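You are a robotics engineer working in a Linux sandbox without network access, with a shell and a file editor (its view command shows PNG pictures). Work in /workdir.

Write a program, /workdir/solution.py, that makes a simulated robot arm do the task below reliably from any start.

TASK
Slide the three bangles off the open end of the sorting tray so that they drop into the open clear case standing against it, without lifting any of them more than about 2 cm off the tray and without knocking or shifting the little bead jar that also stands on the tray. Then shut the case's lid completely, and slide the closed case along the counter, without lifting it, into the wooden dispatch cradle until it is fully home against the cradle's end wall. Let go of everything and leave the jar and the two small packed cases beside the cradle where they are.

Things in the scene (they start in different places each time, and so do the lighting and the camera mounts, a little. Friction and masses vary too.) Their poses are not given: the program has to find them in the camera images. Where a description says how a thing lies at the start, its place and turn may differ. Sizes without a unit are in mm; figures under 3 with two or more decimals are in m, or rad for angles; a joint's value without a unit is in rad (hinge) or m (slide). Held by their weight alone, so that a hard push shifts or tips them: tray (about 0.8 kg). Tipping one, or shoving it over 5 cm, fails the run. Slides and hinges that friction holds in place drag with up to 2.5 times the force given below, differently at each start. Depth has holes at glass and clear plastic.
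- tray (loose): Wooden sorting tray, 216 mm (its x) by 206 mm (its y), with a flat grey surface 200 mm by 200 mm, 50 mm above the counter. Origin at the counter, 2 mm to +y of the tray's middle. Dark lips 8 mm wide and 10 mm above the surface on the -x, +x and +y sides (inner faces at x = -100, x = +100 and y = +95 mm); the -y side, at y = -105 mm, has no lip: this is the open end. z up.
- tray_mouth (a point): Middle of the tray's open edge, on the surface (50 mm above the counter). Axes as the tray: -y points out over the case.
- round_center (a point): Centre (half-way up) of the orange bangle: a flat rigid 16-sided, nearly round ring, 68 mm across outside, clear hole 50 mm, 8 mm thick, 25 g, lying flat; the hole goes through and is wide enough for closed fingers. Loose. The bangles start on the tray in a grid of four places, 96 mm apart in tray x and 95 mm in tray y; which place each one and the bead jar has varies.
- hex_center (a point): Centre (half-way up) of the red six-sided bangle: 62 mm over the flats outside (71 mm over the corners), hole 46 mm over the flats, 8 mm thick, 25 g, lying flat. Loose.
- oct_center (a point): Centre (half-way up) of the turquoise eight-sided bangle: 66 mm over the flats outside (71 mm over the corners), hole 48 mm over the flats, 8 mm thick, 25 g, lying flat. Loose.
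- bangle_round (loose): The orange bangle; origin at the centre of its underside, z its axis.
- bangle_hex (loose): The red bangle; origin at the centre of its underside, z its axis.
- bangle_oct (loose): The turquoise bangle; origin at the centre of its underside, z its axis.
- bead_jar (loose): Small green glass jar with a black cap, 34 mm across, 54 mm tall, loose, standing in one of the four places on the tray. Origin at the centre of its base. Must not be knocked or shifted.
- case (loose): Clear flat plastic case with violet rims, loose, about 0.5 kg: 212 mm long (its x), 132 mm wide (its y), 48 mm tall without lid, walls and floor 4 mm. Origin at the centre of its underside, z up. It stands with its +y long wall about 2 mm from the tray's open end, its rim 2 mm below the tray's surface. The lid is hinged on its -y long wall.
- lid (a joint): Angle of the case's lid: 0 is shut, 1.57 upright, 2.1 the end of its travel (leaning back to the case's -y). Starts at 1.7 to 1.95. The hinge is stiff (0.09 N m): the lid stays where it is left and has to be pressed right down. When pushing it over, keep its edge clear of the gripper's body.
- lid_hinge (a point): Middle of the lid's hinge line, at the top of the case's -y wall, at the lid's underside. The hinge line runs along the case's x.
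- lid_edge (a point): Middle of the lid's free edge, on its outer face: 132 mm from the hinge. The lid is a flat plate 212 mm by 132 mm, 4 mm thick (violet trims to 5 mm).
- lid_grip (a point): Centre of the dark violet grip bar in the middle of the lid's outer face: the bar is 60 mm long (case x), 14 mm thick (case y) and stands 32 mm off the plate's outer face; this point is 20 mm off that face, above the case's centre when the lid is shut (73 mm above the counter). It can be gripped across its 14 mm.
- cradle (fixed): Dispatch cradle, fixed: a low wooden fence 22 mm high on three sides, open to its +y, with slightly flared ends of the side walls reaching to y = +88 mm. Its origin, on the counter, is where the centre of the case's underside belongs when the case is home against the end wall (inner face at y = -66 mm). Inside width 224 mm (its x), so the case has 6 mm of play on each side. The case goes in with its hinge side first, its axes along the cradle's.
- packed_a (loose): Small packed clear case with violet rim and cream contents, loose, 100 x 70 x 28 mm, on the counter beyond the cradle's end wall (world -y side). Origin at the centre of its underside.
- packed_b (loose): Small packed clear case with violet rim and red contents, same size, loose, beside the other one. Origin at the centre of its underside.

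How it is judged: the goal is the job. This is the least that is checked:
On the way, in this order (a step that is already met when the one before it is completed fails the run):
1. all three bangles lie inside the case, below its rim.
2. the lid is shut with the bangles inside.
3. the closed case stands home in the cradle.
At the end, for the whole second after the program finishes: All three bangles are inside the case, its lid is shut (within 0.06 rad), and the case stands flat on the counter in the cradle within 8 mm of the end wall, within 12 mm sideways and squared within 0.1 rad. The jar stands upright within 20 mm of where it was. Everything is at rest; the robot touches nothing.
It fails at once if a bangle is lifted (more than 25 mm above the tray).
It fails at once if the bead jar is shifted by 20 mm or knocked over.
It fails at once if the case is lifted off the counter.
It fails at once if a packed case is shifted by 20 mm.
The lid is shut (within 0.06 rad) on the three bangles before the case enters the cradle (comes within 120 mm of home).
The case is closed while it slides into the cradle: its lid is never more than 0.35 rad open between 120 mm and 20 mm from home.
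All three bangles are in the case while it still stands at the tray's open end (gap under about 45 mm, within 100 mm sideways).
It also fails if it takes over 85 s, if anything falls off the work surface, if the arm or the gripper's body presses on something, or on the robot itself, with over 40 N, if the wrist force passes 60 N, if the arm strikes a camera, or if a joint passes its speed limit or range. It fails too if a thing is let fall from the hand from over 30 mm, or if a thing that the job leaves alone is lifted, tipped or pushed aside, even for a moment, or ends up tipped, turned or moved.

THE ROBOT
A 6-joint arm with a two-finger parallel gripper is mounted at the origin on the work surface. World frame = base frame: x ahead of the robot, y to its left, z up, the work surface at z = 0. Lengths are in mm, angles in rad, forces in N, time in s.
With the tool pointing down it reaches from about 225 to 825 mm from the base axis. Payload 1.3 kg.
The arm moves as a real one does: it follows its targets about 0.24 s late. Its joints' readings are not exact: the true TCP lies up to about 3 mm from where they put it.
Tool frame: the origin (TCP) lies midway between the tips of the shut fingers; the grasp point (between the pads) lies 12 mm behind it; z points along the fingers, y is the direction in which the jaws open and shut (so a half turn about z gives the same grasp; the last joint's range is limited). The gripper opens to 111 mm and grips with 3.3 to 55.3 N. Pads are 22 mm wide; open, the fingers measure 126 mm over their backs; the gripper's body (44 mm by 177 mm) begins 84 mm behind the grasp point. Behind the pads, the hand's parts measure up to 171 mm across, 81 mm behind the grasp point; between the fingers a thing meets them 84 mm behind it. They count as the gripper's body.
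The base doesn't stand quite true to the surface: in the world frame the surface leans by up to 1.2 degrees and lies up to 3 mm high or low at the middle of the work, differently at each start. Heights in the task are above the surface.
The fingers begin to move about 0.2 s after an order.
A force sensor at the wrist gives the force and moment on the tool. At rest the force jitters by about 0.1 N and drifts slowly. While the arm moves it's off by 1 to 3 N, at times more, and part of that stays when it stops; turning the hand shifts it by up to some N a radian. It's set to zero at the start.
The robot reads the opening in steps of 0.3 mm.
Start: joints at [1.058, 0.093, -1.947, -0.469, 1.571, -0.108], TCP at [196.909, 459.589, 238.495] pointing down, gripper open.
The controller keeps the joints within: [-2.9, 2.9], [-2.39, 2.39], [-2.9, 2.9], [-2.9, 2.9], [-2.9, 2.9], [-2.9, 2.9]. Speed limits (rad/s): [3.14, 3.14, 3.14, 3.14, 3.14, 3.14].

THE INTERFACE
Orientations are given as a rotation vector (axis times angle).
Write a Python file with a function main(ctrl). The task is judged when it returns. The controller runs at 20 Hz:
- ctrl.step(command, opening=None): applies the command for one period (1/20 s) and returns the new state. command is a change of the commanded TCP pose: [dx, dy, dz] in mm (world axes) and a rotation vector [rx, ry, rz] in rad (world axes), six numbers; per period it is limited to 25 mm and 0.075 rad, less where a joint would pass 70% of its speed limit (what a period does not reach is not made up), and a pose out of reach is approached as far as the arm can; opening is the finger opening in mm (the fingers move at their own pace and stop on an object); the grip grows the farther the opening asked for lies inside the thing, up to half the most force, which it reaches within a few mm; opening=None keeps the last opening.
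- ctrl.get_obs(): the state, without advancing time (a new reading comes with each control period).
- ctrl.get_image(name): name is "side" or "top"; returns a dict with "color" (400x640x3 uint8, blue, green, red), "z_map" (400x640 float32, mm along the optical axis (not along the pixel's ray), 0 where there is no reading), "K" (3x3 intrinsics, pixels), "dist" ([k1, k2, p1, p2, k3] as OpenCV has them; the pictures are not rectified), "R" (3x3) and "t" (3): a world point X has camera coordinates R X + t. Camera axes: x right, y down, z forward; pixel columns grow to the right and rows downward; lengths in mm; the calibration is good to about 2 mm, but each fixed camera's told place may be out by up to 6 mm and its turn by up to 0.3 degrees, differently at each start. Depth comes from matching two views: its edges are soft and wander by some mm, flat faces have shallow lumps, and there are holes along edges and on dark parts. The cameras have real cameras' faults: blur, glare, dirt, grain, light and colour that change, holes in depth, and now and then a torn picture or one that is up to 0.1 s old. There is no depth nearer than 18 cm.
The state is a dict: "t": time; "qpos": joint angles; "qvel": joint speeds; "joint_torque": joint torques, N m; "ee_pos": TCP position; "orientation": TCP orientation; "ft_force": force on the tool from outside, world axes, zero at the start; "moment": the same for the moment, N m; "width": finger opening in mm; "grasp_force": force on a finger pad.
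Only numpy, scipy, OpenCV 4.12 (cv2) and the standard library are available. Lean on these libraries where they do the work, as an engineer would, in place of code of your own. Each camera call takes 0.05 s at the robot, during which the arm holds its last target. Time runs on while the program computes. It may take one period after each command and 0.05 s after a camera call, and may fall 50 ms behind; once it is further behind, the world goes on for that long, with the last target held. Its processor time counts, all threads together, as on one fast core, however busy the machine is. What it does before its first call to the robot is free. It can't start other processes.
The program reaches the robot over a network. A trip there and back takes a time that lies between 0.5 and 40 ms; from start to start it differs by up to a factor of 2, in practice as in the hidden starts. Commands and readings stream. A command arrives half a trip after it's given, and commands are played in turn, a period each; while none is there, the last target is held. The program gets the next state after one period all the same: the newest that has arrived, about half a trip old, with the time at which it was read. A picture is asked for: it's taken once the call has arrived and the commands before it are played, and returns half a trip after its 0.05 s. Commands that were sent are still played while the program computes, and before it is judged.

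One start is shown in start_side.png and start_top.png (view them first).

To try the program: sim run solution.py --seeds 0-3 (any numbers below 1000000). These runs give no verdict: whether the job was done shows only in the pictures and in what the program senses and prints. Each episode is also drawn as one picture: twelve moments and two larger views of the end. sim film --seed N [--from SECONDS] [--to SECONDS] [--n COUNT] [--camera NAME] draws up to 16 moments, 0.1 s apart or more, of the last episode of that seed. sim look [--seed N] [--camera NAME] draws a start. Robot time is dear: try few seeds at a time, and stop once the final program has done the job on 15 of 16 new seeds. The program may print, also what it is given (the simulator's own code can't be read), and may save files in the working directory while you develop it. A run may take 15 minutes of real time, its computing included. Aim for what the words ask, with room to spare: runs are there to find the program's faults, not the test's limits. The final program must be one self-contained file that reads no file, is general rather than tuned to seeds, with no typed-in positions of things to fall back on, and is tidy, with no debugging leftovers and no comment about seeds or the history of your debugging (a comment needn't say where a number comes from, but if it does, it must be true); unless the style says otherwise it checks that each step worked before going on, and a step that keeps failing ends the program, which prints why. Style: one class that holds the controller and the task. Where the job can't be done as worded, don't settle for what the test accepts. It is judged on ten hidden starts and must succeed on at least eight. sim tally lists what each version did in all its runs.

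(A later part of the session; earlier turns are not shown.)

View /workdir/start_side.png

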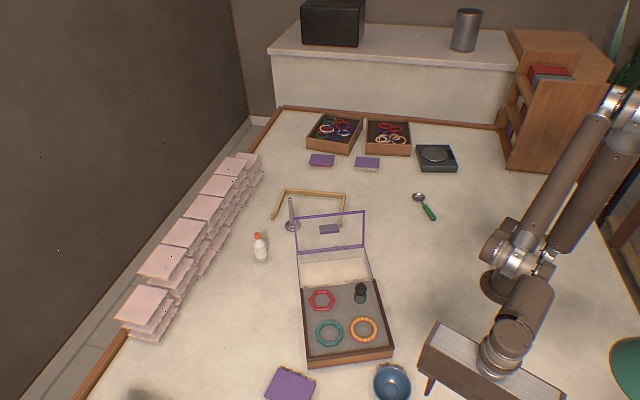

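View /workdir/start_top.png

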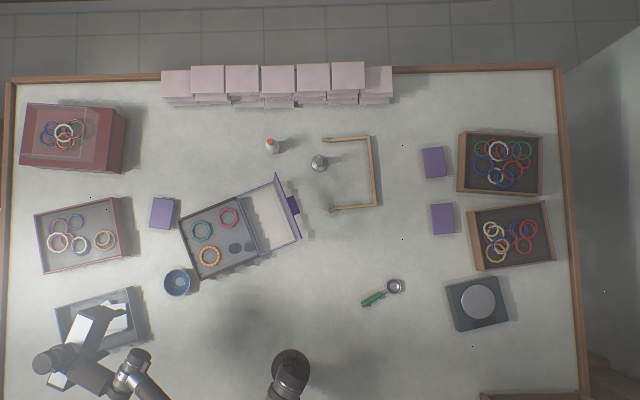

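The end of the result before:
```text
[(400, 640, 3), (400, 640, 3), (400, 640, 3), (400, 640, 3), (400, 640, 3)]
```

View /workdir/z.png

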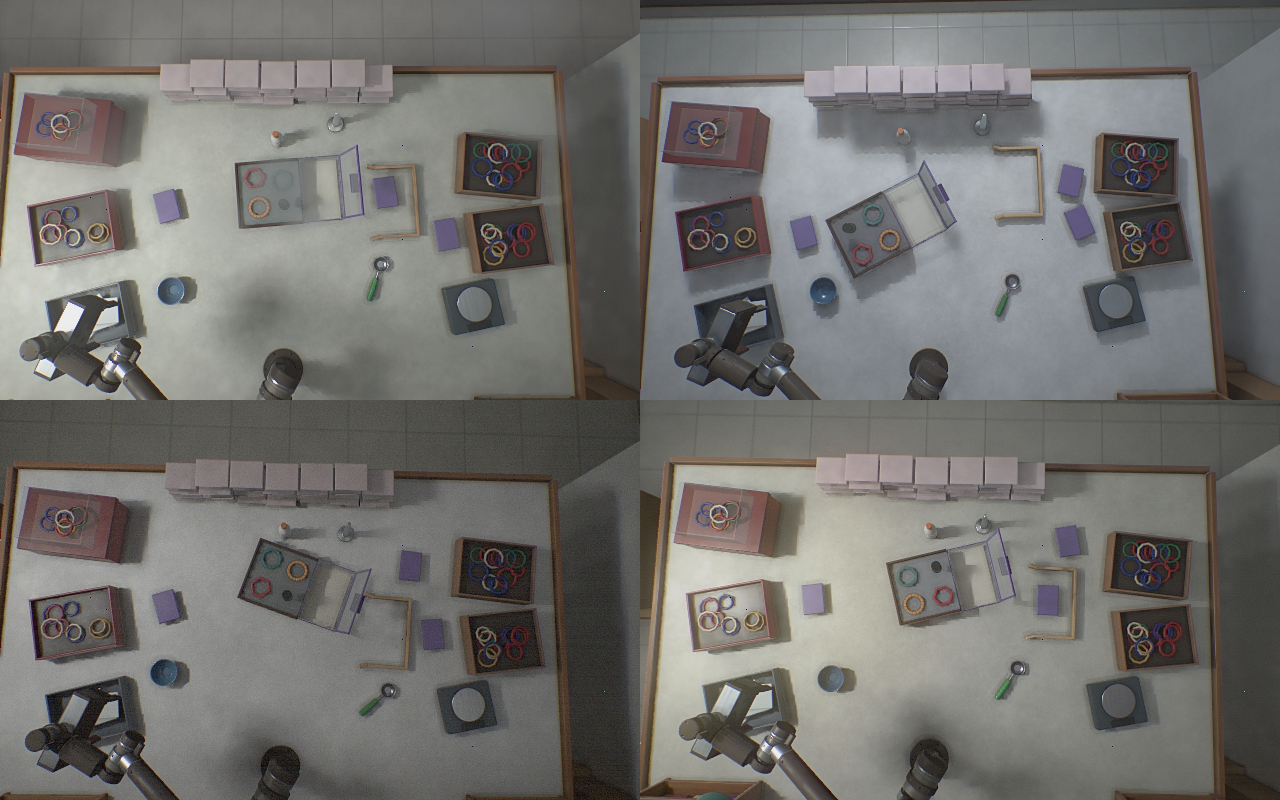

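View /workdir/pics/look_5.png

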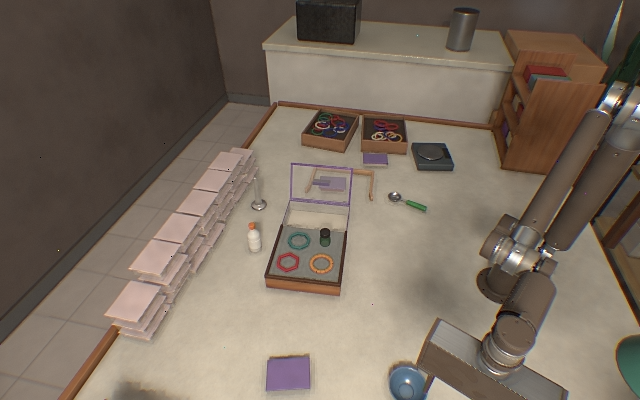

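```bash
cd /workdir; for s in $(seq 4 23); do sim look --seed $s --camera top >/dev/null; done; python3 -c "
import cv2,numpy as np
I=[cv2.imread(f'pics/look_{i}.png')[90:320,130:510].copy() for i in range(6,26)]
for k,i in enumerate(I): cv2.putText(i,str(k+4),(5,20),0,0.7,(0,0,255),2)
cv2.imwrite('z.png',np.vstack([np.hstack(I[k:k+4]) for k in range(0,20,4)]))"
```

View /workdir/z.png

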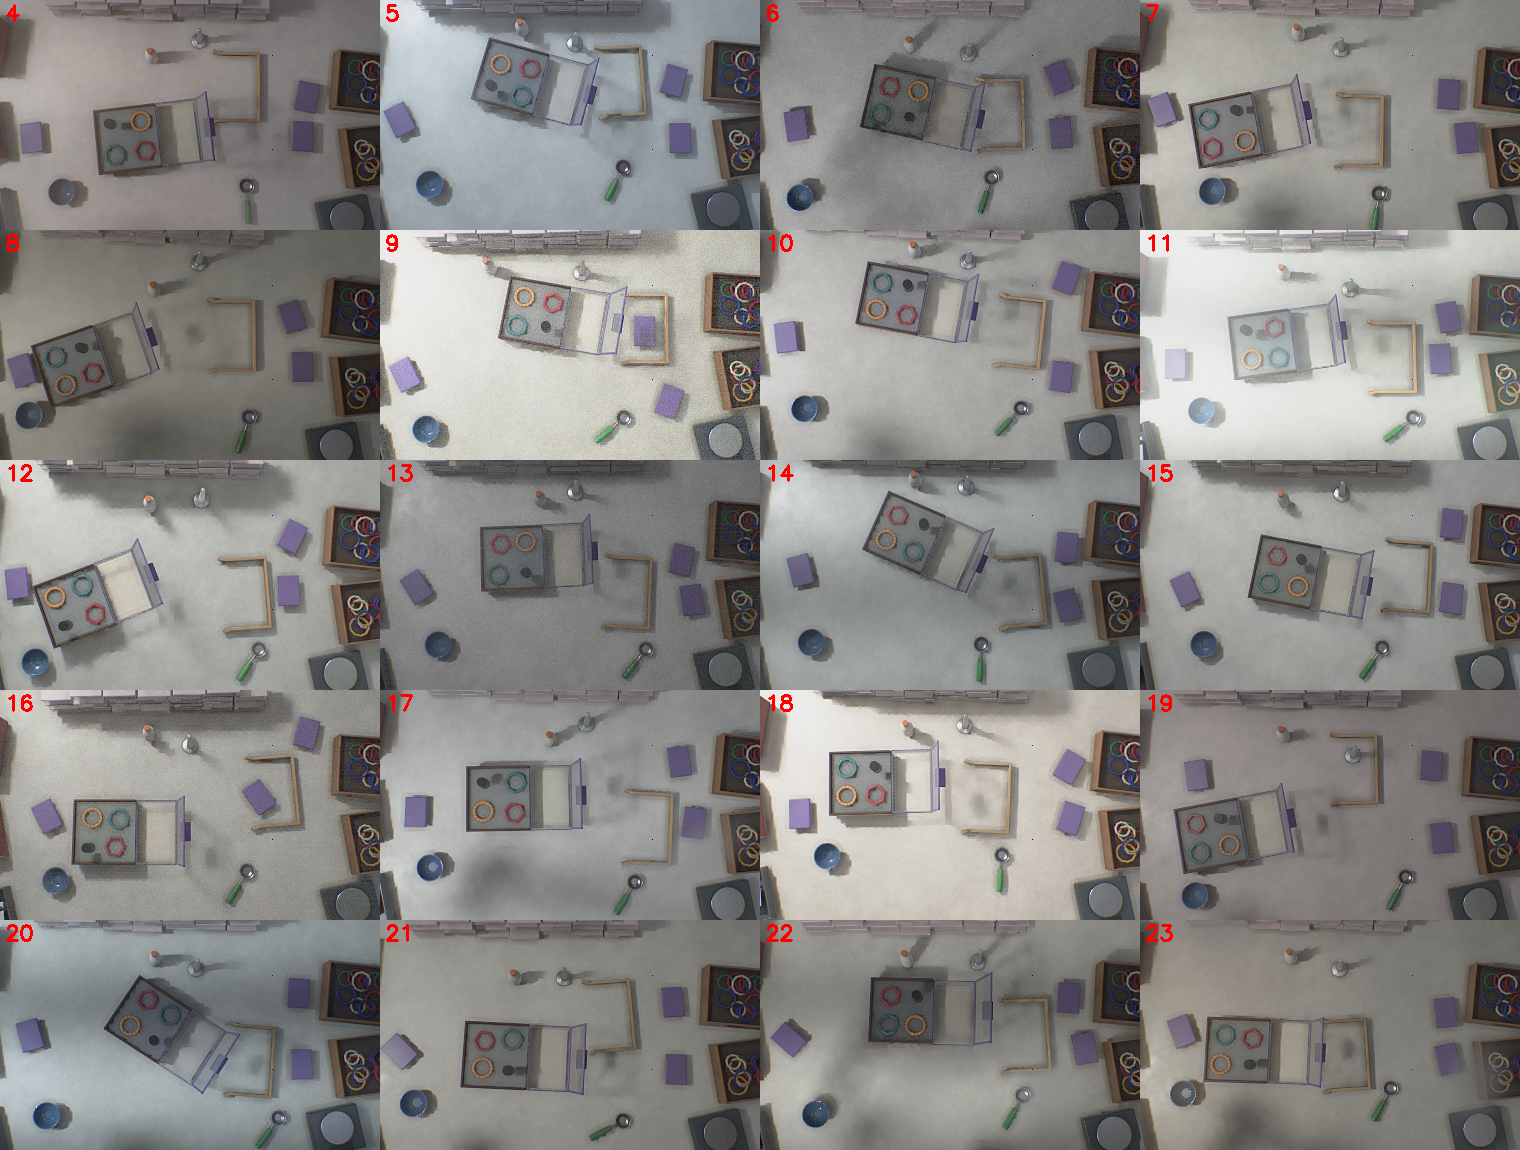

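```bash
cd /workdir; mkdir -p data; cat > cap.py <<'E'
import numpy as np, pickle, time, os
def main(ctrl):
    D={'obs':ctrl.get_obs()}
    for n in('top','side'):
        D[n]=[ctrl.get_image(n) for _ in range(3)]
    k=len([f for f in os.listdir('/workdir/data') if f.startswith('cap')])
    pickle.dump(D,open(f'/workdir/data/cap_{time.time_ns()}.pkl','wb'))
    print(D['obs']); print(D['top'][0]['t'])
E
time sim run cap.py --seeds 1,4,9,19,20 ; ls -la data; sim tally
```

```text
seed 1: ran (1.63 s)
  peaks (forces smoothed over 0.04 s; joint_speed as a share of its limit): {'wrist_N': 0.01, 'joint_speed': 0.0}
  printed:
    {'t': 0.0, 'qpos': array([ 1.05824319,  0.09283216, -1.94761596, -0.45956029,  1.5747084 ,
           -0.10758482]), 'qvel': array([-0.00129723,  0.00028884, -0.00104647, -0.00063246,  0.00362384,
            0.00322331]), 'joint_torque': array([-1.85085387e+00, -1.63120210e+01,  1.21048780e+01, -1.63286020e+00,
           -1.44595903e-02,  4.12722904e-03]), 'ee_pos': array([195.08016824, 457.9636598 , 236.77596781]), 'orientation': array([ 2.62182433,  1.72863981, -0.01690033]), 'ft_force': array([0., 0., 0.]), 'moment': array([0.00471162, 0.0031409 , 0.00177539]), 'grasp_force': 0.0, 'width': 111.072}
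    [ -94.05669469  553.71437455 1281.85965178]
seed 4: ran (1.63 s)
  peaks (forces smoothed over 0.04 s; joint_speed as a share of its limit): {'wrist_N': 0.03, 'joint_speed': 0.0}
  printed:
    {'t': 0.0, 'qpos': array([ 1.06270695,  0.09283117, -1.94762557, -0.4595119 ,  1.57499285,
           -0.10760714]), 'qvel': array([-0.00102817,  0.00044074,  0.00113269, -0.00159718, -0.00319   ,
            0.00121593]), 'joint_torque': array([-1.09888403e-01, -1.63185984e+01,  1.21020089e+01, -1.63244669e+00,
           -5.11327539e-03, -2.42245291e-03]), 'ee_pos': array([192.97127591, 458.84813679, 236.76478592]), 'orientation': array([ 2.61810923,  1.7346253 , -0.01718219]), 'ft_force': array([0., 0., 0.]), 'moment': array([ 0.00065798, -0.00123065,  0.00575883]), 'grasp_force': 0.0, 'width': 111.072}
    [-105.72034538  555.78213266 1285.36033253]
seed 9: ran (1.63 s)
  peaks (forces smoothed over 0.04 s; joint_speed as a share of its limit): {'wrist_N': 0.01, 'joint_speed': 0.0}
  printed:
    {'t': 0.0, 'qpos': array([ 1.05829652,  0.09280331, -1.9540537 , -0.45959699,  1.57544202,
           -0.10758337]), 'qvel': array([-0.00315683, -0.00173849, -0.00133614, -0.00057136,  0.00098152,
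           -0.00226597]), 'joint_torque': array([-1.79253089e+00, -1.62379343e+01,  8.03783584e+00, -1.59008977e+00,
           -4.89247726e-03,  5.80299779e-03]), 'ee_pos': array([193.71810784, 455.93155482, 233.86415857]), 'orientation': array([ 2.61985103,  1.7274015 , -0.02630465]), 'ft_force': array([0., 0., 0.]), 'moment': array([ 0.00089855, -0.00222665, -0.00210687]), 'grasp_force': 0.0, 'width': 111.072}
    [ -98.07617163  564.86932792 1281.90489334]
seed 19: ran (1.62 s)
  peaks (forces smoothed over 0.04 s; joint_speed as a share of its limit): {'wrist_N': 1.81, 'joint_speed': 0.02}
  printed:
    {'t': 0.0, 'qpos': array([ 1.05408596,  0.1040038 , -1.95386526, -0.45957849,  1.56535258,
           -0.10762376]), 'qvel': array([ 0.00835536, -0.0376882 ,  0.0565271 , -0.06349529, -0.01986321,
            0.00170137]), 'joint_torque': array([ 6.95404525e-02, -1.07699099e+01,  8.01884872e+00, -1.80867648e+00,
           -9.99610381e-04, -3.97141006e-03]), 'ee_pos': array([197.77227765, 454.29970031, 228.43090905]), 'orientation': array([ 2.61160413,  1.71437314, -0.03435355]), 'ft_force': array([0., 0., 0.]), 'moment': array([4.32983874e-04, 7.87786742e-05, 7.30223327e-03]), 'grasp_force': 0.0, 'width': 111.072}
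    [-120.47860204  560.6017267  1273.32279324]
seed 20: ran (1.62 s)
  peaks (forces smoothed over 0.04 s; joint_speed as a share of its limit): {'wrist_N': 0.07, 'joint_speed': 0.0}
  printed:
    {'t': 0.0, 'qpos': array([ 1.05409736,  0.09283104, -1.95409723, -0.45954837,  1.56456424,
           -0.10770445]), 'qvel': array([-0.00053854,  0.00045251,  0.00299314,  0.00055902,  0.00922245,
            0.00399222]), 'joint_torque': array([ 1.60084687e-01, -1.63688453e+01,  8.01000416e+00, -1.57085523e+00,
            6.66925126e-02, -1.20884568e-02]), 'ee_pos': array([197.73478949, 453.88787688, 233.82514648]), 'orientation': array([ 2.61522681,  1.71688019, -0.01864776]), 'ft_force': array([0., 0., 0.]), 'moment': array([-0.00448318,  0.00151076,  0.00091012]), 'grasp_force': 0.0, 'width': 111.072}
    [-133.005385    536.69875467 1285.42566759]
5 run
total 52528
drwxr-xr-x 2 agent agent     4096 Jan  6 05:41 .
drwxr-xr-x 4 agent agent     4096 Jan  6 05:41 ..
-rw-r--r-- 1 agent agent 10755471 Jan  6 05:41 cap_1799214087543400321.pkl
-rw-r--r-- 1 agent agent 10755471 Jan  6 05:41 cap_1799214087584099967.pkl
-rw-r--r-- 1 agent agent 10755471 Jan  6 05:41 cap_1799214087586867485.pkl
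-rw-r--r-- 1 agent agent 10755471 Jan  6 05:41 cap_1799214087612329814.pkl
-rw-r--r-- 1 agent agent 10755471 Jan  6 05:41 cap_1799214093335496178.pkl
version 1, cap.py: 5 runs, on seeds 1,4,9,19-20; peak wrist force 2 N, highest fall 0 mm, largest shift of a thing to be left alone 0 mm
The program as it stands hasn't run.

real	0m13.673s
user	0m0.023s
sys	0m0.016s
```

```bash
cd /workdir; cat > v.py <<'E'
import numpy as np,pickle,glob,cv2
np.set_printoptions(precision=3,suppress=True)
def cloud(im,z):
    u,v=np.meshgrid(np.arange(640.),np.arange(400.))
    n=cv2.undistortPoints(np.stack([u,v],-1).reshape(-1,1,2),im['K'],np.array(im['dist'])).reshape(400,640,2)
    P=np.dstack([n*z[...,None],z]); return (P-im['t'])@im['R']
def ortho(im,img,z,s=1.0):
    xs=np.arange(800,200,-s);ys=np.arange(400,-500,-s)
    Y,X=np.meshgrid(ys,xs);P=np.stack([X,Y,np.full_like(X,z)],-1).reshape(-1,3)
    uv=cv2.projectPoints(P,cv2.Rodrigues(im['R'])[0],im['t'],im['K'],np.array(im['dist']))[0].reshape(*X.shape,2).astype('f')
    return cv2.remap(img,uv,None,cv2.INTER_CUBIC)
if __name__=='__main__':
  for k,f in enumerate(sorted(glob.glob('data/cap*'))):
    D=pickle.load(open(f,'rb'));rows=[]
    for n in('top','side'):
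        im=D[n][0]
        print(n,im['K'].ravel(),im['dist'],-im['R'].T@im['t'],im['R'][2])
        z=im['z_map'];P=cloud(im,z)
        h=cv2.applyColorMap(np.clip((P[...,2]+20)*2.5,0,255).astype('u1'),cv2.COLORMAP_TURBO);h[z==0]=0
        rows.append(np.hstack([ortho(im,im['color'],50),ortho(im,h,50)]))
    cv2.imwrite(f'o{k}.png',np.vstack(rows))
E
python3 v.py
```

View /workdir/o0.png

View /workdir/o4.png

```text
top [384.85   0.   319.5    0.   384.85 199.5    0.     0.     1.  ] [-0.  0.  0.  0.  0.] [ 424.316 -114.749 1333.796] [ 0.101  0.012 -0.995]
side [359.5     0.    327.539   0.    359.111 200.      0.      0.      1.   ] [-0.055  0.064  0.    -0.    -0.021] [401.575 709.816 912.655] [ 0.106 -0.728 -0.678]
top [384.85   0.   319.5    0.   384.85 199.5    0.     0.     1.  ] [-0.  0.  0.  0.  0.] [ 426.147 -127.456 1323.743] [ 0.104  0.007 -0.995]
side [359.5     0.    327.539   0.    359.111 200.      0.      0.      1.   ] [-0.055  0.064  0.    -0.    -0.021] [363.268 710.074 913.282] [ 0.144 -0.718 -0.681]
top [384.85   0.   319.5    0.   384.85 199.5    0.     0.     1.  ] [-0.  0.  0.  0.  0.] [ 429.59  -104.891 1327.803] [ 0.093 -0.    -0.996]
side [359.5     0.    327.539   0.    359.111 200.      0.      0.      1.   ] [-0.055  0.064  0.    -0.    -0.021] [390.076 734.722 897.859] [ 0.133 -0.729 -0.671]
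top [384.85   0.   319.5    0.   384.85 199.5    0.     0.     1.  ] [-0.  0.  0.  0.  0.] [ 435.872  -97.534 1331.345] [ 0.096 -0.012 -0.995]
side [359.5     0.    327.539   0.    359.111 200.      0.      0.      1.   ] [-0.055  0.064  0.    -0.    -0.021] [400.891 742.384 899.704] [ 0.136 -0.73  -0.67 ]
top [384.85   0.   319.5    0.   384.85 199.5    0.     0.     1.  ] [-0.  0.  0.  0.  0.] [ 424.154  -72.948 1331.475] [ 0.086 -0.046 -0.995]
side [359.5     0.    327.539   0.    359.111 200.      0.      0.      1.   ] [-0.055  0.064  0.    -0.    -0.021] [353.696 720.661 881.068] [ 0.156 -0.726 -0.67 ]
```

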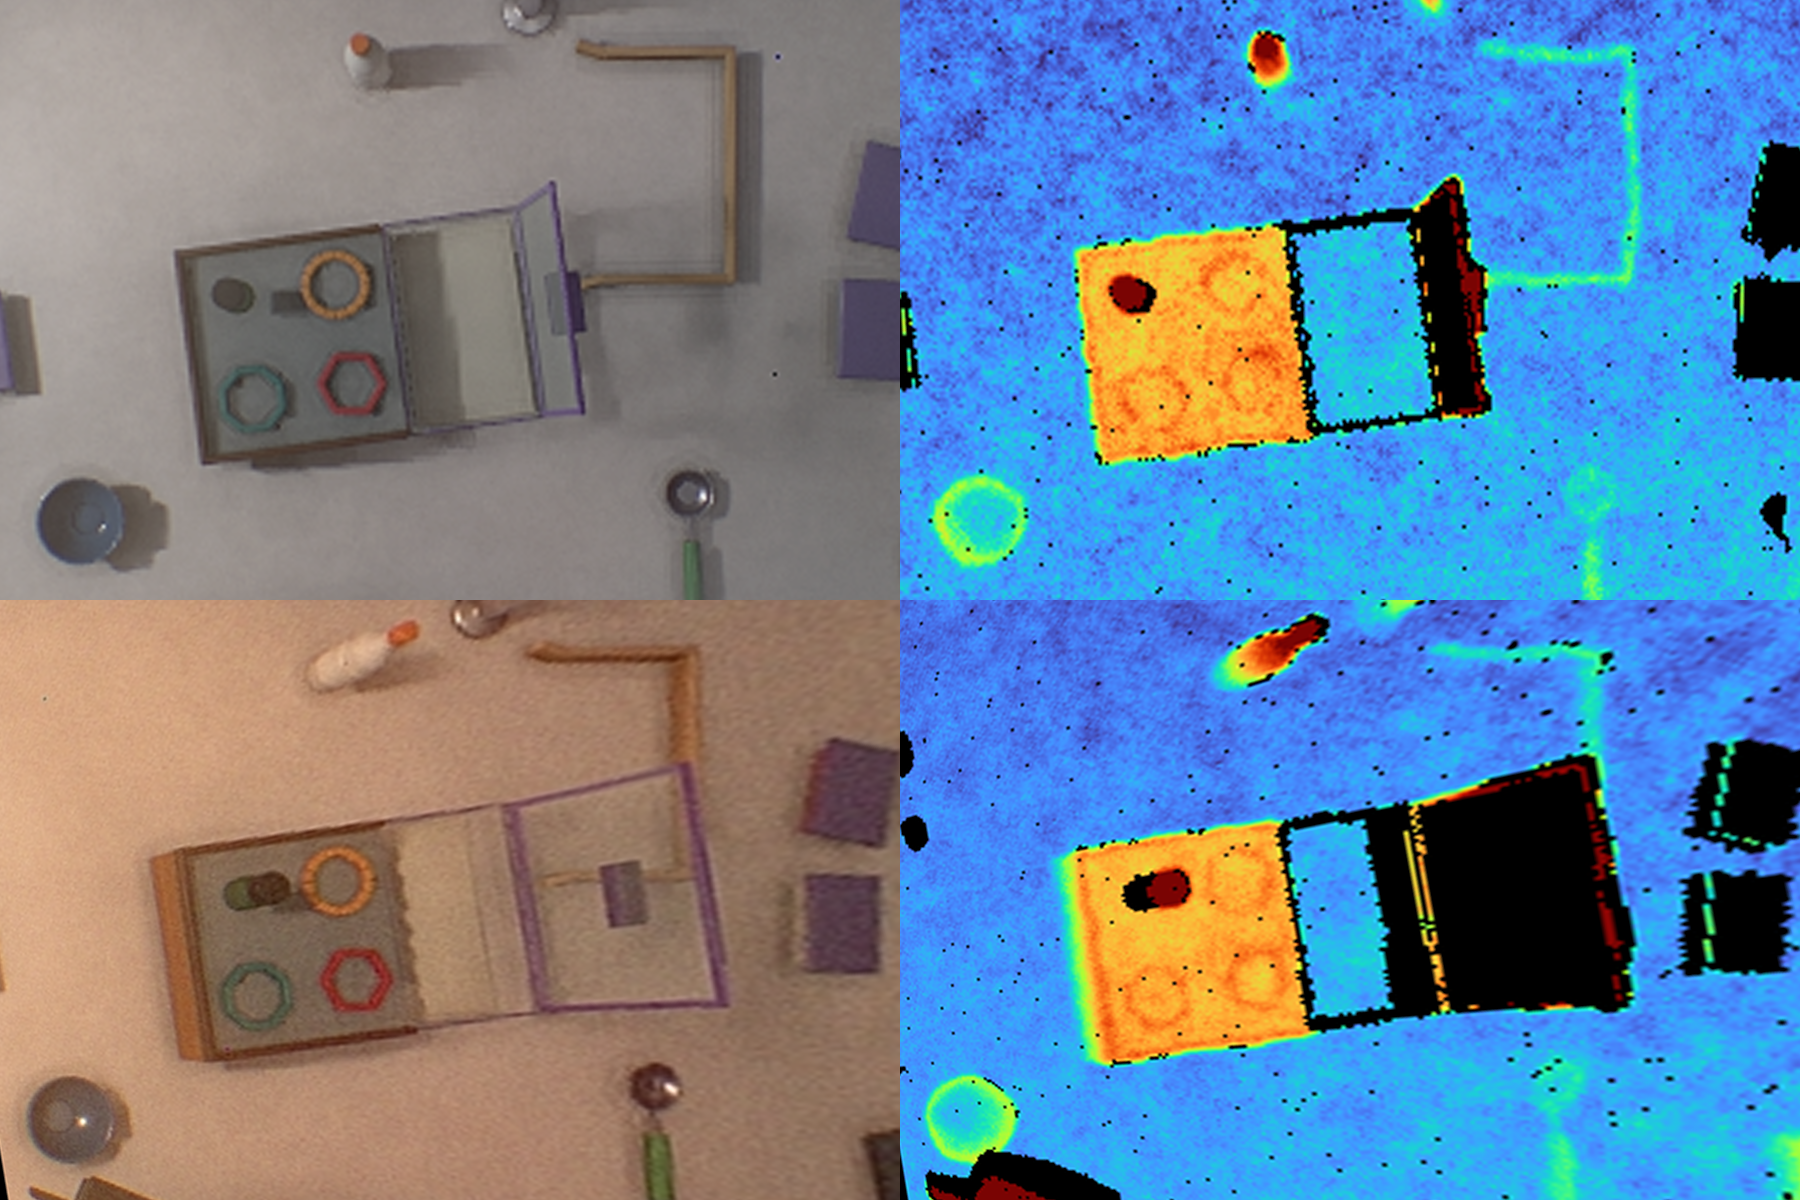

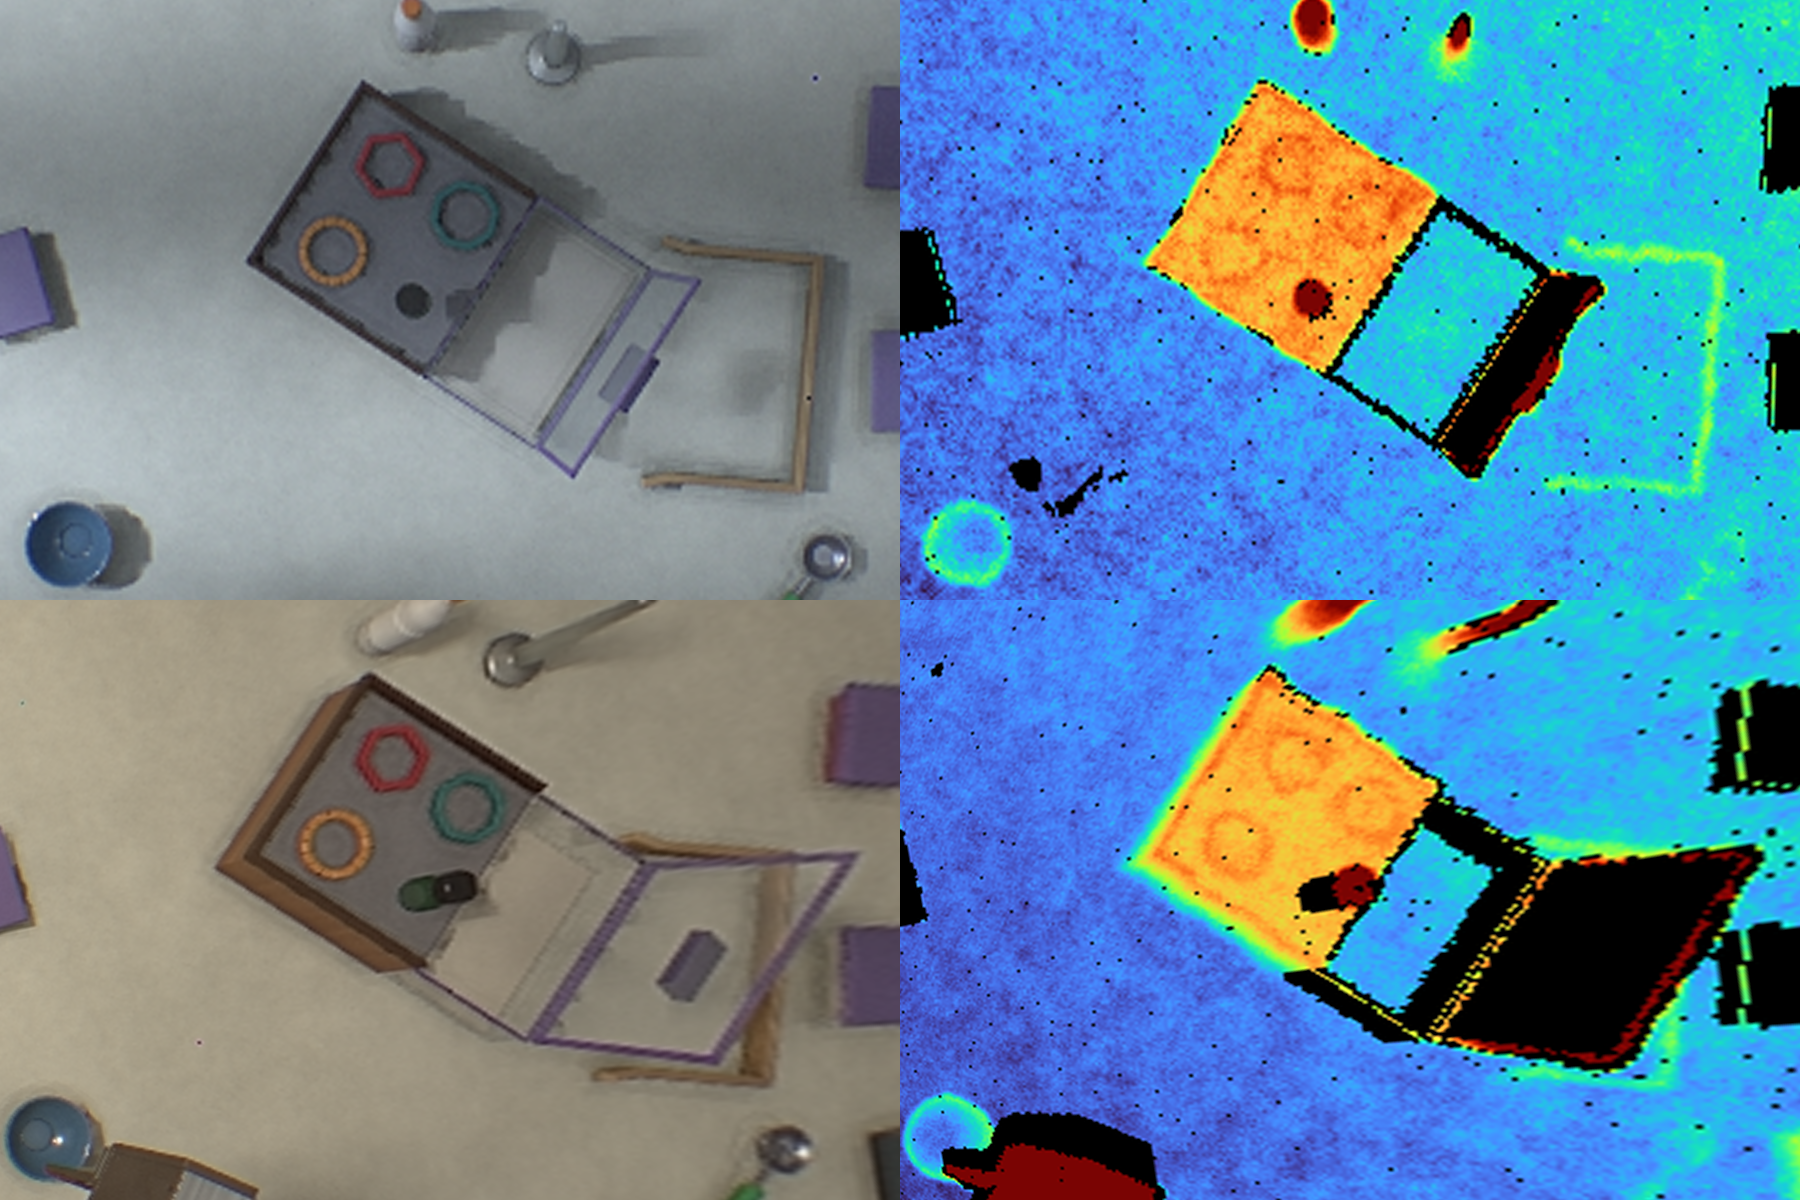

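```bash
cd /workdir; cat > t1.py <<'E'
import numpy as np, pickle
from scipy.spatial.transform import Rotation as Rot
def main(ctrl):
    L=[];I=[]
    o=ctrl.get_obs(); S={'p':o['ee_pos'].copy(),'R':Rot.from_rotvec(o['orientation'])}
    def step(p,R,op=None):
        o=ctrl.step(np.r_[p-S['p'],(R*S['R'].inv()).as_rotvec()],op);S['p']=p.copy();S['R']=R
        L.append(np.r_[o['t'],p,o['ee_pos'],o['ft_force'],o['width'],(Rot.from_rotvec(o['orientation'])*R.inv()).as_rotvec(),o['qpos']]);return o
    def go(p,yaw,T,op=None,w=12):
        R=Rot.from_euler('z',yaw)*Rot.from_euler('x',np.pi);p0=S['p'].copy();R0=S['R'];rv=(R*R0.inv()).as_rotvec();n=int(T*20)
        for i in range(1,n+1):
            s=i/n;s=s*s*(3-2*s);step(p0+s*(np.array(p)-p0),Rot.from_rotvec(rv*s)*R0,op)
        for i in range(w):step(S['p'],S['R'])
    def snap(): I.append((ctrl.get_obs(),ctrl.get_image('top'),ctrl.get_image('side')))
    snap()
    go([460,110,230],1.69,2,0);snap()
    go([460,110,90],1.69,1,0);snap()
    f0=ctrl.get_obs()['ft_force'][2]
    for i in range(100):
        o=step(S['p']-[0,0,.6],S['R'])
        if o['ft_force'][2]-f0>4:break
    for i in range(10):step(S['p'],S['R'])
    for i in range(20):step(S['p']+[0,0,.4],S['R'])
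    go([460,110,130],1.69,.7,60);snap()
    go([460,110,130],0.12,1.6,60);snap()
    pickle.dump((np.array(L),I),open('/workdir/data/t1.pkl','wb'))
E
sim run t1.py --seeds 4; python3 -c "
import pickle,numpy as np,cv2
np.set_printoptions(precision=2,suppress=True,linewidth=200,threshold=100000)
L,I=pickle.load(open('data/t1.pkl','rb'))
L[:,11:14]*=100
for i,r in enumerate(L):
  if i%3==0 or 120<i<175:print(r[:14])
cv2.imwrite('z.png',np.vstack([np.hstack([cv2.resize(a['color'][130:330,150:400],None,fx=2,fy=2,interpolation=2),cv2.resize(b['color'][150:350,200:450],None,fx=2,fy=2,interpolation=2)]) for o,a,b in I[1:]]))"
```

View /workdir/z.png

```text
seed 4: ran (14.73 s)
  peaks (forces smoothed over 0.04 s; joint_speed as a share of its limit): {'wrist_N': 12.52, 'joint_speed': 0.47}
seed 4 drawn, picture: /workdir/pics/film_6_4.png
1 run
[  0.16 193.46 458.2  236.75 193.02 458.91 236.88  -0.08  -0.25   0.   111.07   0.02  -0.01  -0.1 ]
[  0.31 200.45 449.08 236.58 192.97 458.84 237.09  -0.04  -0.3   -0.49 111.07   0.07   0.08  -1.28]
[  0.46 214.64 430.54 236.22 200.19 456.25 241.59  -0.25   0.89   0.32  95.16   1.14  -0.71  -3.2 ]
[  0.61 234.69 404.34 235.71 211.59 441.52 240.41   0.05  -0.03   0.03  71.76   0.92  -0.63  -5.22]
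[  0.76 259.25 372.26 235.09 228.99 419.91 240.35  -0.87   0.56  -0.37  47.74   0.99  -0.65  -6.82]
[  0.91 286.97 336.05 234.38 251.48 391.57 240.01   0.27   1.12  -0.17  24.02   1.02  -0.67  -7.99]
[  1.06 316.48 297.49 233.64 277.79 358.17 239.47   0.25   0.66   0.4    2.81   1.03  -0.7   -8.63]
[  1.21 346.45 258.35 232.88 306.52 321.39 238.83   0.01  -0.29  -0.17   0.31   1.    -0.77  -8.71]
[  1.36 375.51 220.38 232.14 336.19 283.08 238.09   0.81   0.66  -0.52   0.31   1.    -0.77  -8.41]
[  1.51 402.32 185.35 231.46 365.23 244.48 238.08   0.52  -0.11  -1.15   0.31   0.98  -0.96  -7.98]
[  1.66 425.53 155.03 230.87 390.35 204.57 235.74  -0.4   -0.34  -0.13   0.31  -0.15  -1.    -7.17]
[  1.81 443.78 131.19 230.41 414.91 171.1  235.32   1.03   0.02  -0.1    0.31  -0.13  -0.95  -6.14]
[  1.96 455.72 115.59 230.11 436.03 140.58 234.83   0.6   -1.64   0.37   0.31  -0.32  -0.88  -5.13]
[  2.11 460.   110.   230.   450.4  120.8  234.43   0.24  -0.74   0.31   0.31  -0.2   -0.77  -3.01]
[  2.26 460.   110.   230.   458.73 110.83 234.16   0.61  -0.31  -0.04   0.31   0.16  -0.77  -1.48]
[  2.41 460.   110.   230.   462.09 109.48 233.     0.18  -0.14  -0.04   0.31   0.61  -0.59  -0.77]
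[  2.56 460.   110.   230.   463.2  110.01 232.11   0.29  -0.17  -0.16   0.31   0.81  -0.44  -0.47]
[  2.71 460.   110.   230.   463.68 110.27 231.77   0.33  -0.13   0.04   0.31   0.9   -0.39  -0.43]
[  2.98 460.   110.   221.5  464.11 110.5  231.64   0.22   0.16  -0.04   0.31   0.99  -0.44  -0.42]
[  3.12 460.   110.   199.76 467.8  110.96 230.67   0.6    0.36   1.35   0.31   1.14  -1.52  -0.42]
[  3.27 460.   110.   170.46 467.03 110.87 213.67   0.67  -0.15   0.29   0.31   1.09  -1.09  -0.43]
[  3.42 460.   110.   139.28 467.57 111.01 189.12   1.45  -0.53  -0.14   0.31   1.09  -1.08  -0.41]
[  3.58 460.   110.   111.88 467.89 110.99 159.79   0.74  -0.11   0.58   0.31   1.07  -1.    -0.41]
[  3.73 460.   110.    93.92 467.77 110.94 131.19   0.92  -0.39   0.73   0.31   1.05  -0.88  -0.42]
[  3.88 460.   110.    90.   467.27 110.91 109.04   0.02   0.32  -0.81   0.31   1.05  -0.76  -0.42]
[  4.03 460.   110.    90.   466.59 110.84  97.89   0.17  -0.26  -0.5    0.31   1.05  -0.74  -0.42]
[  4.17 460.   110.    90.   465.44 110.69  93.97   0.18  -0.43   0.02   0.31   1.03  -0.66  -0.42]
[  4.33 460.   110.    90.   464.72 110.66  92.67   0.46  -0.29   0.02   0.31   1.05  -0.57  -0.42]
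[  4.59 460.   110.    89.4  464.17 110.59  91.94   0.47  -0.03  -0.08   0.31   1.03  -0.46  -0.43]
[  4.74 460.   110.    87.6  464.15 110.59  91.53   0.52  -0.07   0.16   0.31   1.03  -0.46  -0.45]
[  4.89 460.   110.    85.8  464.03 110.59  90.15   0.29   0.     0.05   0.31   1.03  -0.42  -0.45]
[  5.04 460.   110.    84.   463.98 110.57  88.45   0.3   -0.04  -0.2    0.31   1.02  -0.4   -0.47]
[  5.19 460.   110.    82.2  463.99 110.54  86.67   0.39  -0.08  -0.03   0.31   1.02  -0.4   -0.48]
[  5.34 460.   110.    80.4  463.98 110.57  84.9    0.22  -0.39   0.05   0.31   1.03  -0.4   -0.48]
[  5.49 460.   110.    78.6  463.98 110.59  83.09   0.53  -0.09   0.15   0.31   1.03  -0.4   -0.47]
[  5.64 460.   110.    76.8  463.98 110.58  81.3    0.47   0.18   0.14   0.31   1.03  -0.4   -0.47]
[  5.79 460.   110.    75.   463.99 110.58  79.49   0.14  -0.2    0.23   0.31   1.03  -0.4   -0.48]
[  5.94 460.   110.    73.2  463.98 110.58  77.69   0.25   0.     0.17   0.31   1.03  -0.4   -0.48]
[  6.09 460.   110.    71.4  463.98 110.6   75.92   0.52  -0.07  -0.04   0.31   1.02  -0.41  -0.47]
[  6.24 460.   110.    69.6  463.99 110.59  74.12   0.31  -0.18  -0.05   0.31   1.03  -0.41  -0.47]
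[  6.39 460.   110.    67.8  463.98 110.58  72.31   0.34  -0.3    0.19   0.31   1.03  -0.4   -0.47]
[  6.44 460.   110.    67.2  463.99 110.61  71.72   0.25  -0.21   0.11   0.31   1.03  -0.41  -0.47]
[  6.49 460.   110.    66.6  463.99 110.57  71.11   0.54  -0.11   0.19   0.31   1.03  -0.4   -0.48]
[  6.54 460.   110.    66.   464.   110.58  70.53   0.51  -0.2    0.1    0.31   1.02  -0.41  -0.47]
[  6.59 460.   110.    65.4  464.01 110.58  69.93   0.06   0.     0.08   0.31   1.03  -0.41  -0.48]
[  6.64 460.   110.    64.8  463.98 110.54  69.29   0.35  -0.13   0.09   0.31   1.02  -0.4   -0.47]
[  6.69 460.   110.    64.2  463.97 110.59  68.69   0.47  -0.2   -0.     0.31   1.03  -0.4   -0.47]
[  6.74 460.   110.    63.6  463.97 110.59  68.1    0.24  -0.     0.18   0.31   1.03  -0.4   -0.48]
[  6.79 460.   110.    63.   463.96 110.57  67.49   0.14  -0.24  -0.07   0.31   1.02  -0.4   -0.47]
[  6.84 460.   110.    62.4  464.01 110.59  66.94   0.56  -0.01  -0.17   0.31   1.03  -0.41  -0.47]
[  6.89 460.   110.    61.8  463.98 110.59  66.31   0.34  -0.14   0.28   0.31   1.03  -0.41  -0.48]
[  6.94 460.   110.    61.2  463.96 110.75  65.72   0.36   0.04   0.35   0.31   1.04  -0.41  -0.44]
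[  6.99 460.   110.    60.6  463.93 110.9   65.12   0.54  -0.12   0.08   0.31   1.04  -0.41  -0.41]
[  7.04 460.   110.    60.   463.92 110.87  64.51   0.36  -0.17   0.16   0.31   1.02  -0.41  -0.41]
[  7.09 460.   110.    59.4  463.9  110.98  63.91   0.23  -0.31  -0.02   0.31   1.03  -0.41  -0.39]
[  7.14 460.   110.    58.8  463.89 110.97  63.3    0.46  -0.13  -0.06   0.31   1.03  -0.4   -0.39]
[  7.19 460.   110.    58.2  463.89 110.92  62.71   0.27  -0.28   0.15   0.31   1.03  -0.4   -0.4 ]
[  7.24 460.   110.    57.6  463.9  110.95  62.11   0.35  -0.15   0.11   0.31   1.03  -0.41  -0.39]
[  7.29 460.   110.    57.   463.9  110.96  61.5    0.53  -0.36   0.12   0.31   1.03  -0.4   -0.39]
[  7.34 460.   110.    56.4  463.91 110.98  60.91   0.44   0.12   0.32   0.31   1.03  -0.41  -0.39]
[  7.39 460.   110.    55.8  463.89 110.94  60.32   0.43  -0.32  -0.1    0.31   1.02  -0.4   -0.4 ]
[  7.44 460.   110.    55.2  463.92 110.96  59.72   0.21  -0.3   -0.21   0.31   1.03  -0.41  -0.4 ]
[  7.49 460.   110.    54.6  463.92 110.95  59.12   0.26  -0.18  -0.07   0.31   1.03  -0.41  -0.4 ]
[  7.54 460.   110.    54.   463.92 110.97  58.53   0.41  -0.26   0.06   0.31   1.03  -0.41  -0.39]
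[  7.59 460.   110.    53.4  463.91 110.95  57.92  -0.03  -0.41   0.05   0.31   1.03  -0.41  -0.4 ]
[  7.64 460.   110.    52.8  463.9  110.95  57.3    0.16   0.19   0.14   0.31   1.03  -0.4   -0.4 ]
[  7.69 460.   110.    52.2  463.91 110.96  56.74   0.53  -0.19   0.17   0.31   1.03  -0.41  -0.39]
[  7.74 460.   110.    51.6  463.9  110.98  56.11   0.43  -0.29  -0.08   0.31   1.03  -0.4   -0.39]
[  7.79 460.   110.    51.   463.9  110.94  55.49   0.72  -0.03   0.15   0.31   1.03  -0.4   -0.4 ]
[  7.84 460.   110.    50.4  463.91 110.96  54.93   0.55  -0.09   0.02   0.31   1.03  -0.41  -0.39]
[  7.89 460.   110.    49.8  463.91 110.94  54.32   0.57   0.08  -0.2    0.31   1.02  -0.41  -0.39]
[  7.94 460.   110.    49.2  463.91 110.98  53.72   0.31   0.09   0.09   0.31   1.03  -0.41  -0.39]
[  7.99 460.   110.    48.6  463.92 110.94  53.12   0.24   0.15   0.03   0.31   1.02  -0.41  -0.39]
[  8.04 460.   110.    48.   463.92 110.97  52.52   0.34  -0.05  -0.09   0.31   1.03  -0.41  -0.39]
[  8.09 460.   110.    47.4  463.91 110.95  51.91   0.29  -0.13  -0.22   0.31   1.03  -0.41  -0.39]
[  8.14 460.   110.    46.8  463.98 110.95  51.69  -1.68  -0.61   3.34   0.31   1.01  -0.49  -0.74]
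[  8.19 460.   110.    46.2  464.25 110.94  51.6   -4.17  -1.09   7.74   0.31   0.95  -0.64  -1.83]
[  8.24 460.   110.    46.2  464.84 111.06  51.62  -3.19  -0.8    7.74   0.31   1.    -0.86  -1.74]
[  8.29 460.   110.    46.2  465.38 111.17  51.6   -3.78  -0.81   9.09   0.31   1.03  -1.05  -1.72]
[  8.34 460.   110.    46.2  465.81 111.25  51.59  -4.09  -0.97   9.82   0.31   1.03  -1.21  -1.69]
[  8.39 460.   110.    46.2  466.13 111.31  51.58  -4.08  -0.59  10.48   0.31   1.05  -1.32  -1.68]
[  8.44 460.   110.    46.2  466.3  111.34  51.56  -4.12  -0.55  11.2    0.31   1.06  -1.39  -1.68]
[  8.49 460.   110.    46.2  466.48 111.36  51.58  -4.23  -0.72  11.59   0.31   1.06  -1.45  -1.68]
[  8.54 460.   110.    46.2  466.56 111.39  51.58  -4.31  -0.88  11.6    0.31   1.06  -1.49  -1.67]
[  8.59 460.   110.    46.2  466.62 111.42  51.56  -4.23  -1.04  11.34   0.31   1.07  -1.51  -1.67]
[  8.64 460.   110.    46.2  466.69 111.41  51.58  -4.07  -1.21  11.56   0.31   1.07  -1.53  -1.67]
[  8.69 460.   110.    46.2  466.68 111.41  51.56  -4.    -0.91  11.62   0.31   1.07  -1.53  -1.67]
[  8.74 460.   110.    46.6  466.72 111.42  51.58  -4.2   -1.09  11.42   0.31   1.07  -1.54  -1.67]
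[  8.79 460.   110.    47.   466.75 111.44  51.59  -4.27  -1.16  11.58   0.31   1.07  -1.55  -1.67]
[  8.84 460.   110.    47.4  466.72 111.4   51.56  -4.27  -1.08  11.51   0.31   1.07  -1.54  -1.68]
[  8.89 460.   110.    47.8  466.73 111.42  51.58  -4.71  -1.05  11.7    0.31   1.07  -1.55  -1.67]
[  8.94 460.   110.    48.2  466.68 111.41  51.54  -4.41  -0.8   11.25   0.31   1.07  -1.53  -1.67]
[  8.99 460.   110.    48.6  466.69 111.42  51.55  -4.35  -0.9   11.61   0.31   1.07  -1.54  -1.67]
[  9.04 460.   110.    49.   466.71 111.42  51.57  -4.51  -1.03  11.67   0.31   1.07  -1.54  -1.67]
[  9.09 460.   110.    49.4  466.71 111.41  51.56  -3.78  -0.93  11.73   0.31   1.07  -1.52  -1.67]
[  9.24 460.   110.    50.6  466.68 111.4   51.55  -1.92  -0.54  12.14   0.31   1.06  -1.42  -1.67]
[  9.39 460.   110.    51.8  466.57 111.42  51.65   3.22   0.1    6.75   0.31   1.13  -1.29  -0.88]
[  9.54 460.   110.    53.   465.68 111.33  51.65   3.33   0.33   5.06   0.31   1.17  -0.95  -0.22]
[  9.69 460.   110.    54.2  463.65 111.02  51.72   3.15   0.04   3.07   0.31   1.07  -0.24  -0.21]
[  9.84 460.   110.    63.15 461.02 110.59  51.81   0.35  -0.24   0.03   0.31   0.91   0.57  -0.29]
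[  9.99 460.   110.    84.03 460.01 110.55  57.76  -0.11  -0.15  -0.2    9.05   0.91   0.7   -0.33]
[ 10.14 460.   110.   107.9  461.61 110.64  74.26   0.58   0.07  -0.23  32.14   0.94   0.26  -0.35]
[ 10.29 460.   110.   125.8  462.08 110.74  95.29  -0.04  -0.24  -0.04  55.22   0.96   0.12  -0.34]
[ 10.44 460.   110.   130.   462.41 110.82 114.97   0.21   0.07   0.14  59.9    0.99  -0.06  -0.34]
[ 10.59 460.   110.   130.   462.54 110.79 125.81  -0.    -0.35  -0.1   59.9    1.    -0.14  -0.34]
[ 10.74 460.   110.   130.   462.95 110.85 129.52   0.13  -0.41  -0.23  59.9    1.    -0.18  -0.37]
[ 10.89 460.   110.   130.   463.31 110.91 130.75   0.12  -0.23   0.16  59.9    1.01  -0.24  -0.37]
[ 11.17 460.   110.   130.   463.73 110.95 131.51   0.13  -0.38   0.06  59.9    1.02  -0.36   0.06]
[ 11.32 460.   110.   130.   463.82 110.89 131.65   0.2   -0.1   -0.28  59.9    0.99  -0.42   5.83]
[ 11.47 460.   110.   130.   463.8  110.89 131.65   0.28  -0.29   0.02  59.9    0.97  -0.46  14.33]
[ 11.62 460.   110.   130.   463.84 110.72 131.68  -0.13  -0.02  -0.35  59.9    0.88  -0.5   22.17]
[ 11.77 460.   110.   130.   463.89 110.46 131.7    0.22  -0.22  -0.31  59.9    0.75  -0.54  28.06]
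[ 11.92 460.   110.   130.   464.26 110.17 131.97  -0.31  -0.09   0.42  59.9    0.59  -0.7   31.66]
[ 12.07 460.   110.   130.   464.7  109.82 132.27   0.06   0.45  -0.15  59.9    0.38  -0.88  32.62]
[ 12.22 460.   110.   130.   464.99 109.32 132.42  -0.21   0.41  -0.17  59.9    0.16  -0.97  30.7 ]
[ 12.37 460.   110.   130.   465.05 109.01 132.44   0.4   -0.19   0.4   59.9   -0.04  -0.98  26.51]
[ 12.52 460.   110.   130.   464.99 109.11 132.45  -0.09   0.27  -0.14  59.9   -0.2   -0.99  20.57]
[ 12.67 460.   110.   130.   464.96 109.09 132.44   0.15   0.82  -0.    59.9   -0.31  -1.    12.18]
[ 12.82 460.   110.   130.   464.89 109.12 132.43   0.25   0.85   0.03  59.9   -0.37  -1.01   3.28]
[ 12.97 460.   110.   130.   464.85 109.26 132.42  -0.04   0.7    0.24  59.9   -0.4   -1.03  -0.13]
[ 13.12 460.   110.   130.   464.76 109.97 132.49  -0.02   0.55   0.09  59.9   -0.39  -1.07  -0.72]
[ 13.27 460.   110.   130.   464.87 110.56 132.64  -0.31   0.65   0.3   59.9   -0.38  -1.17  -0.68]
```

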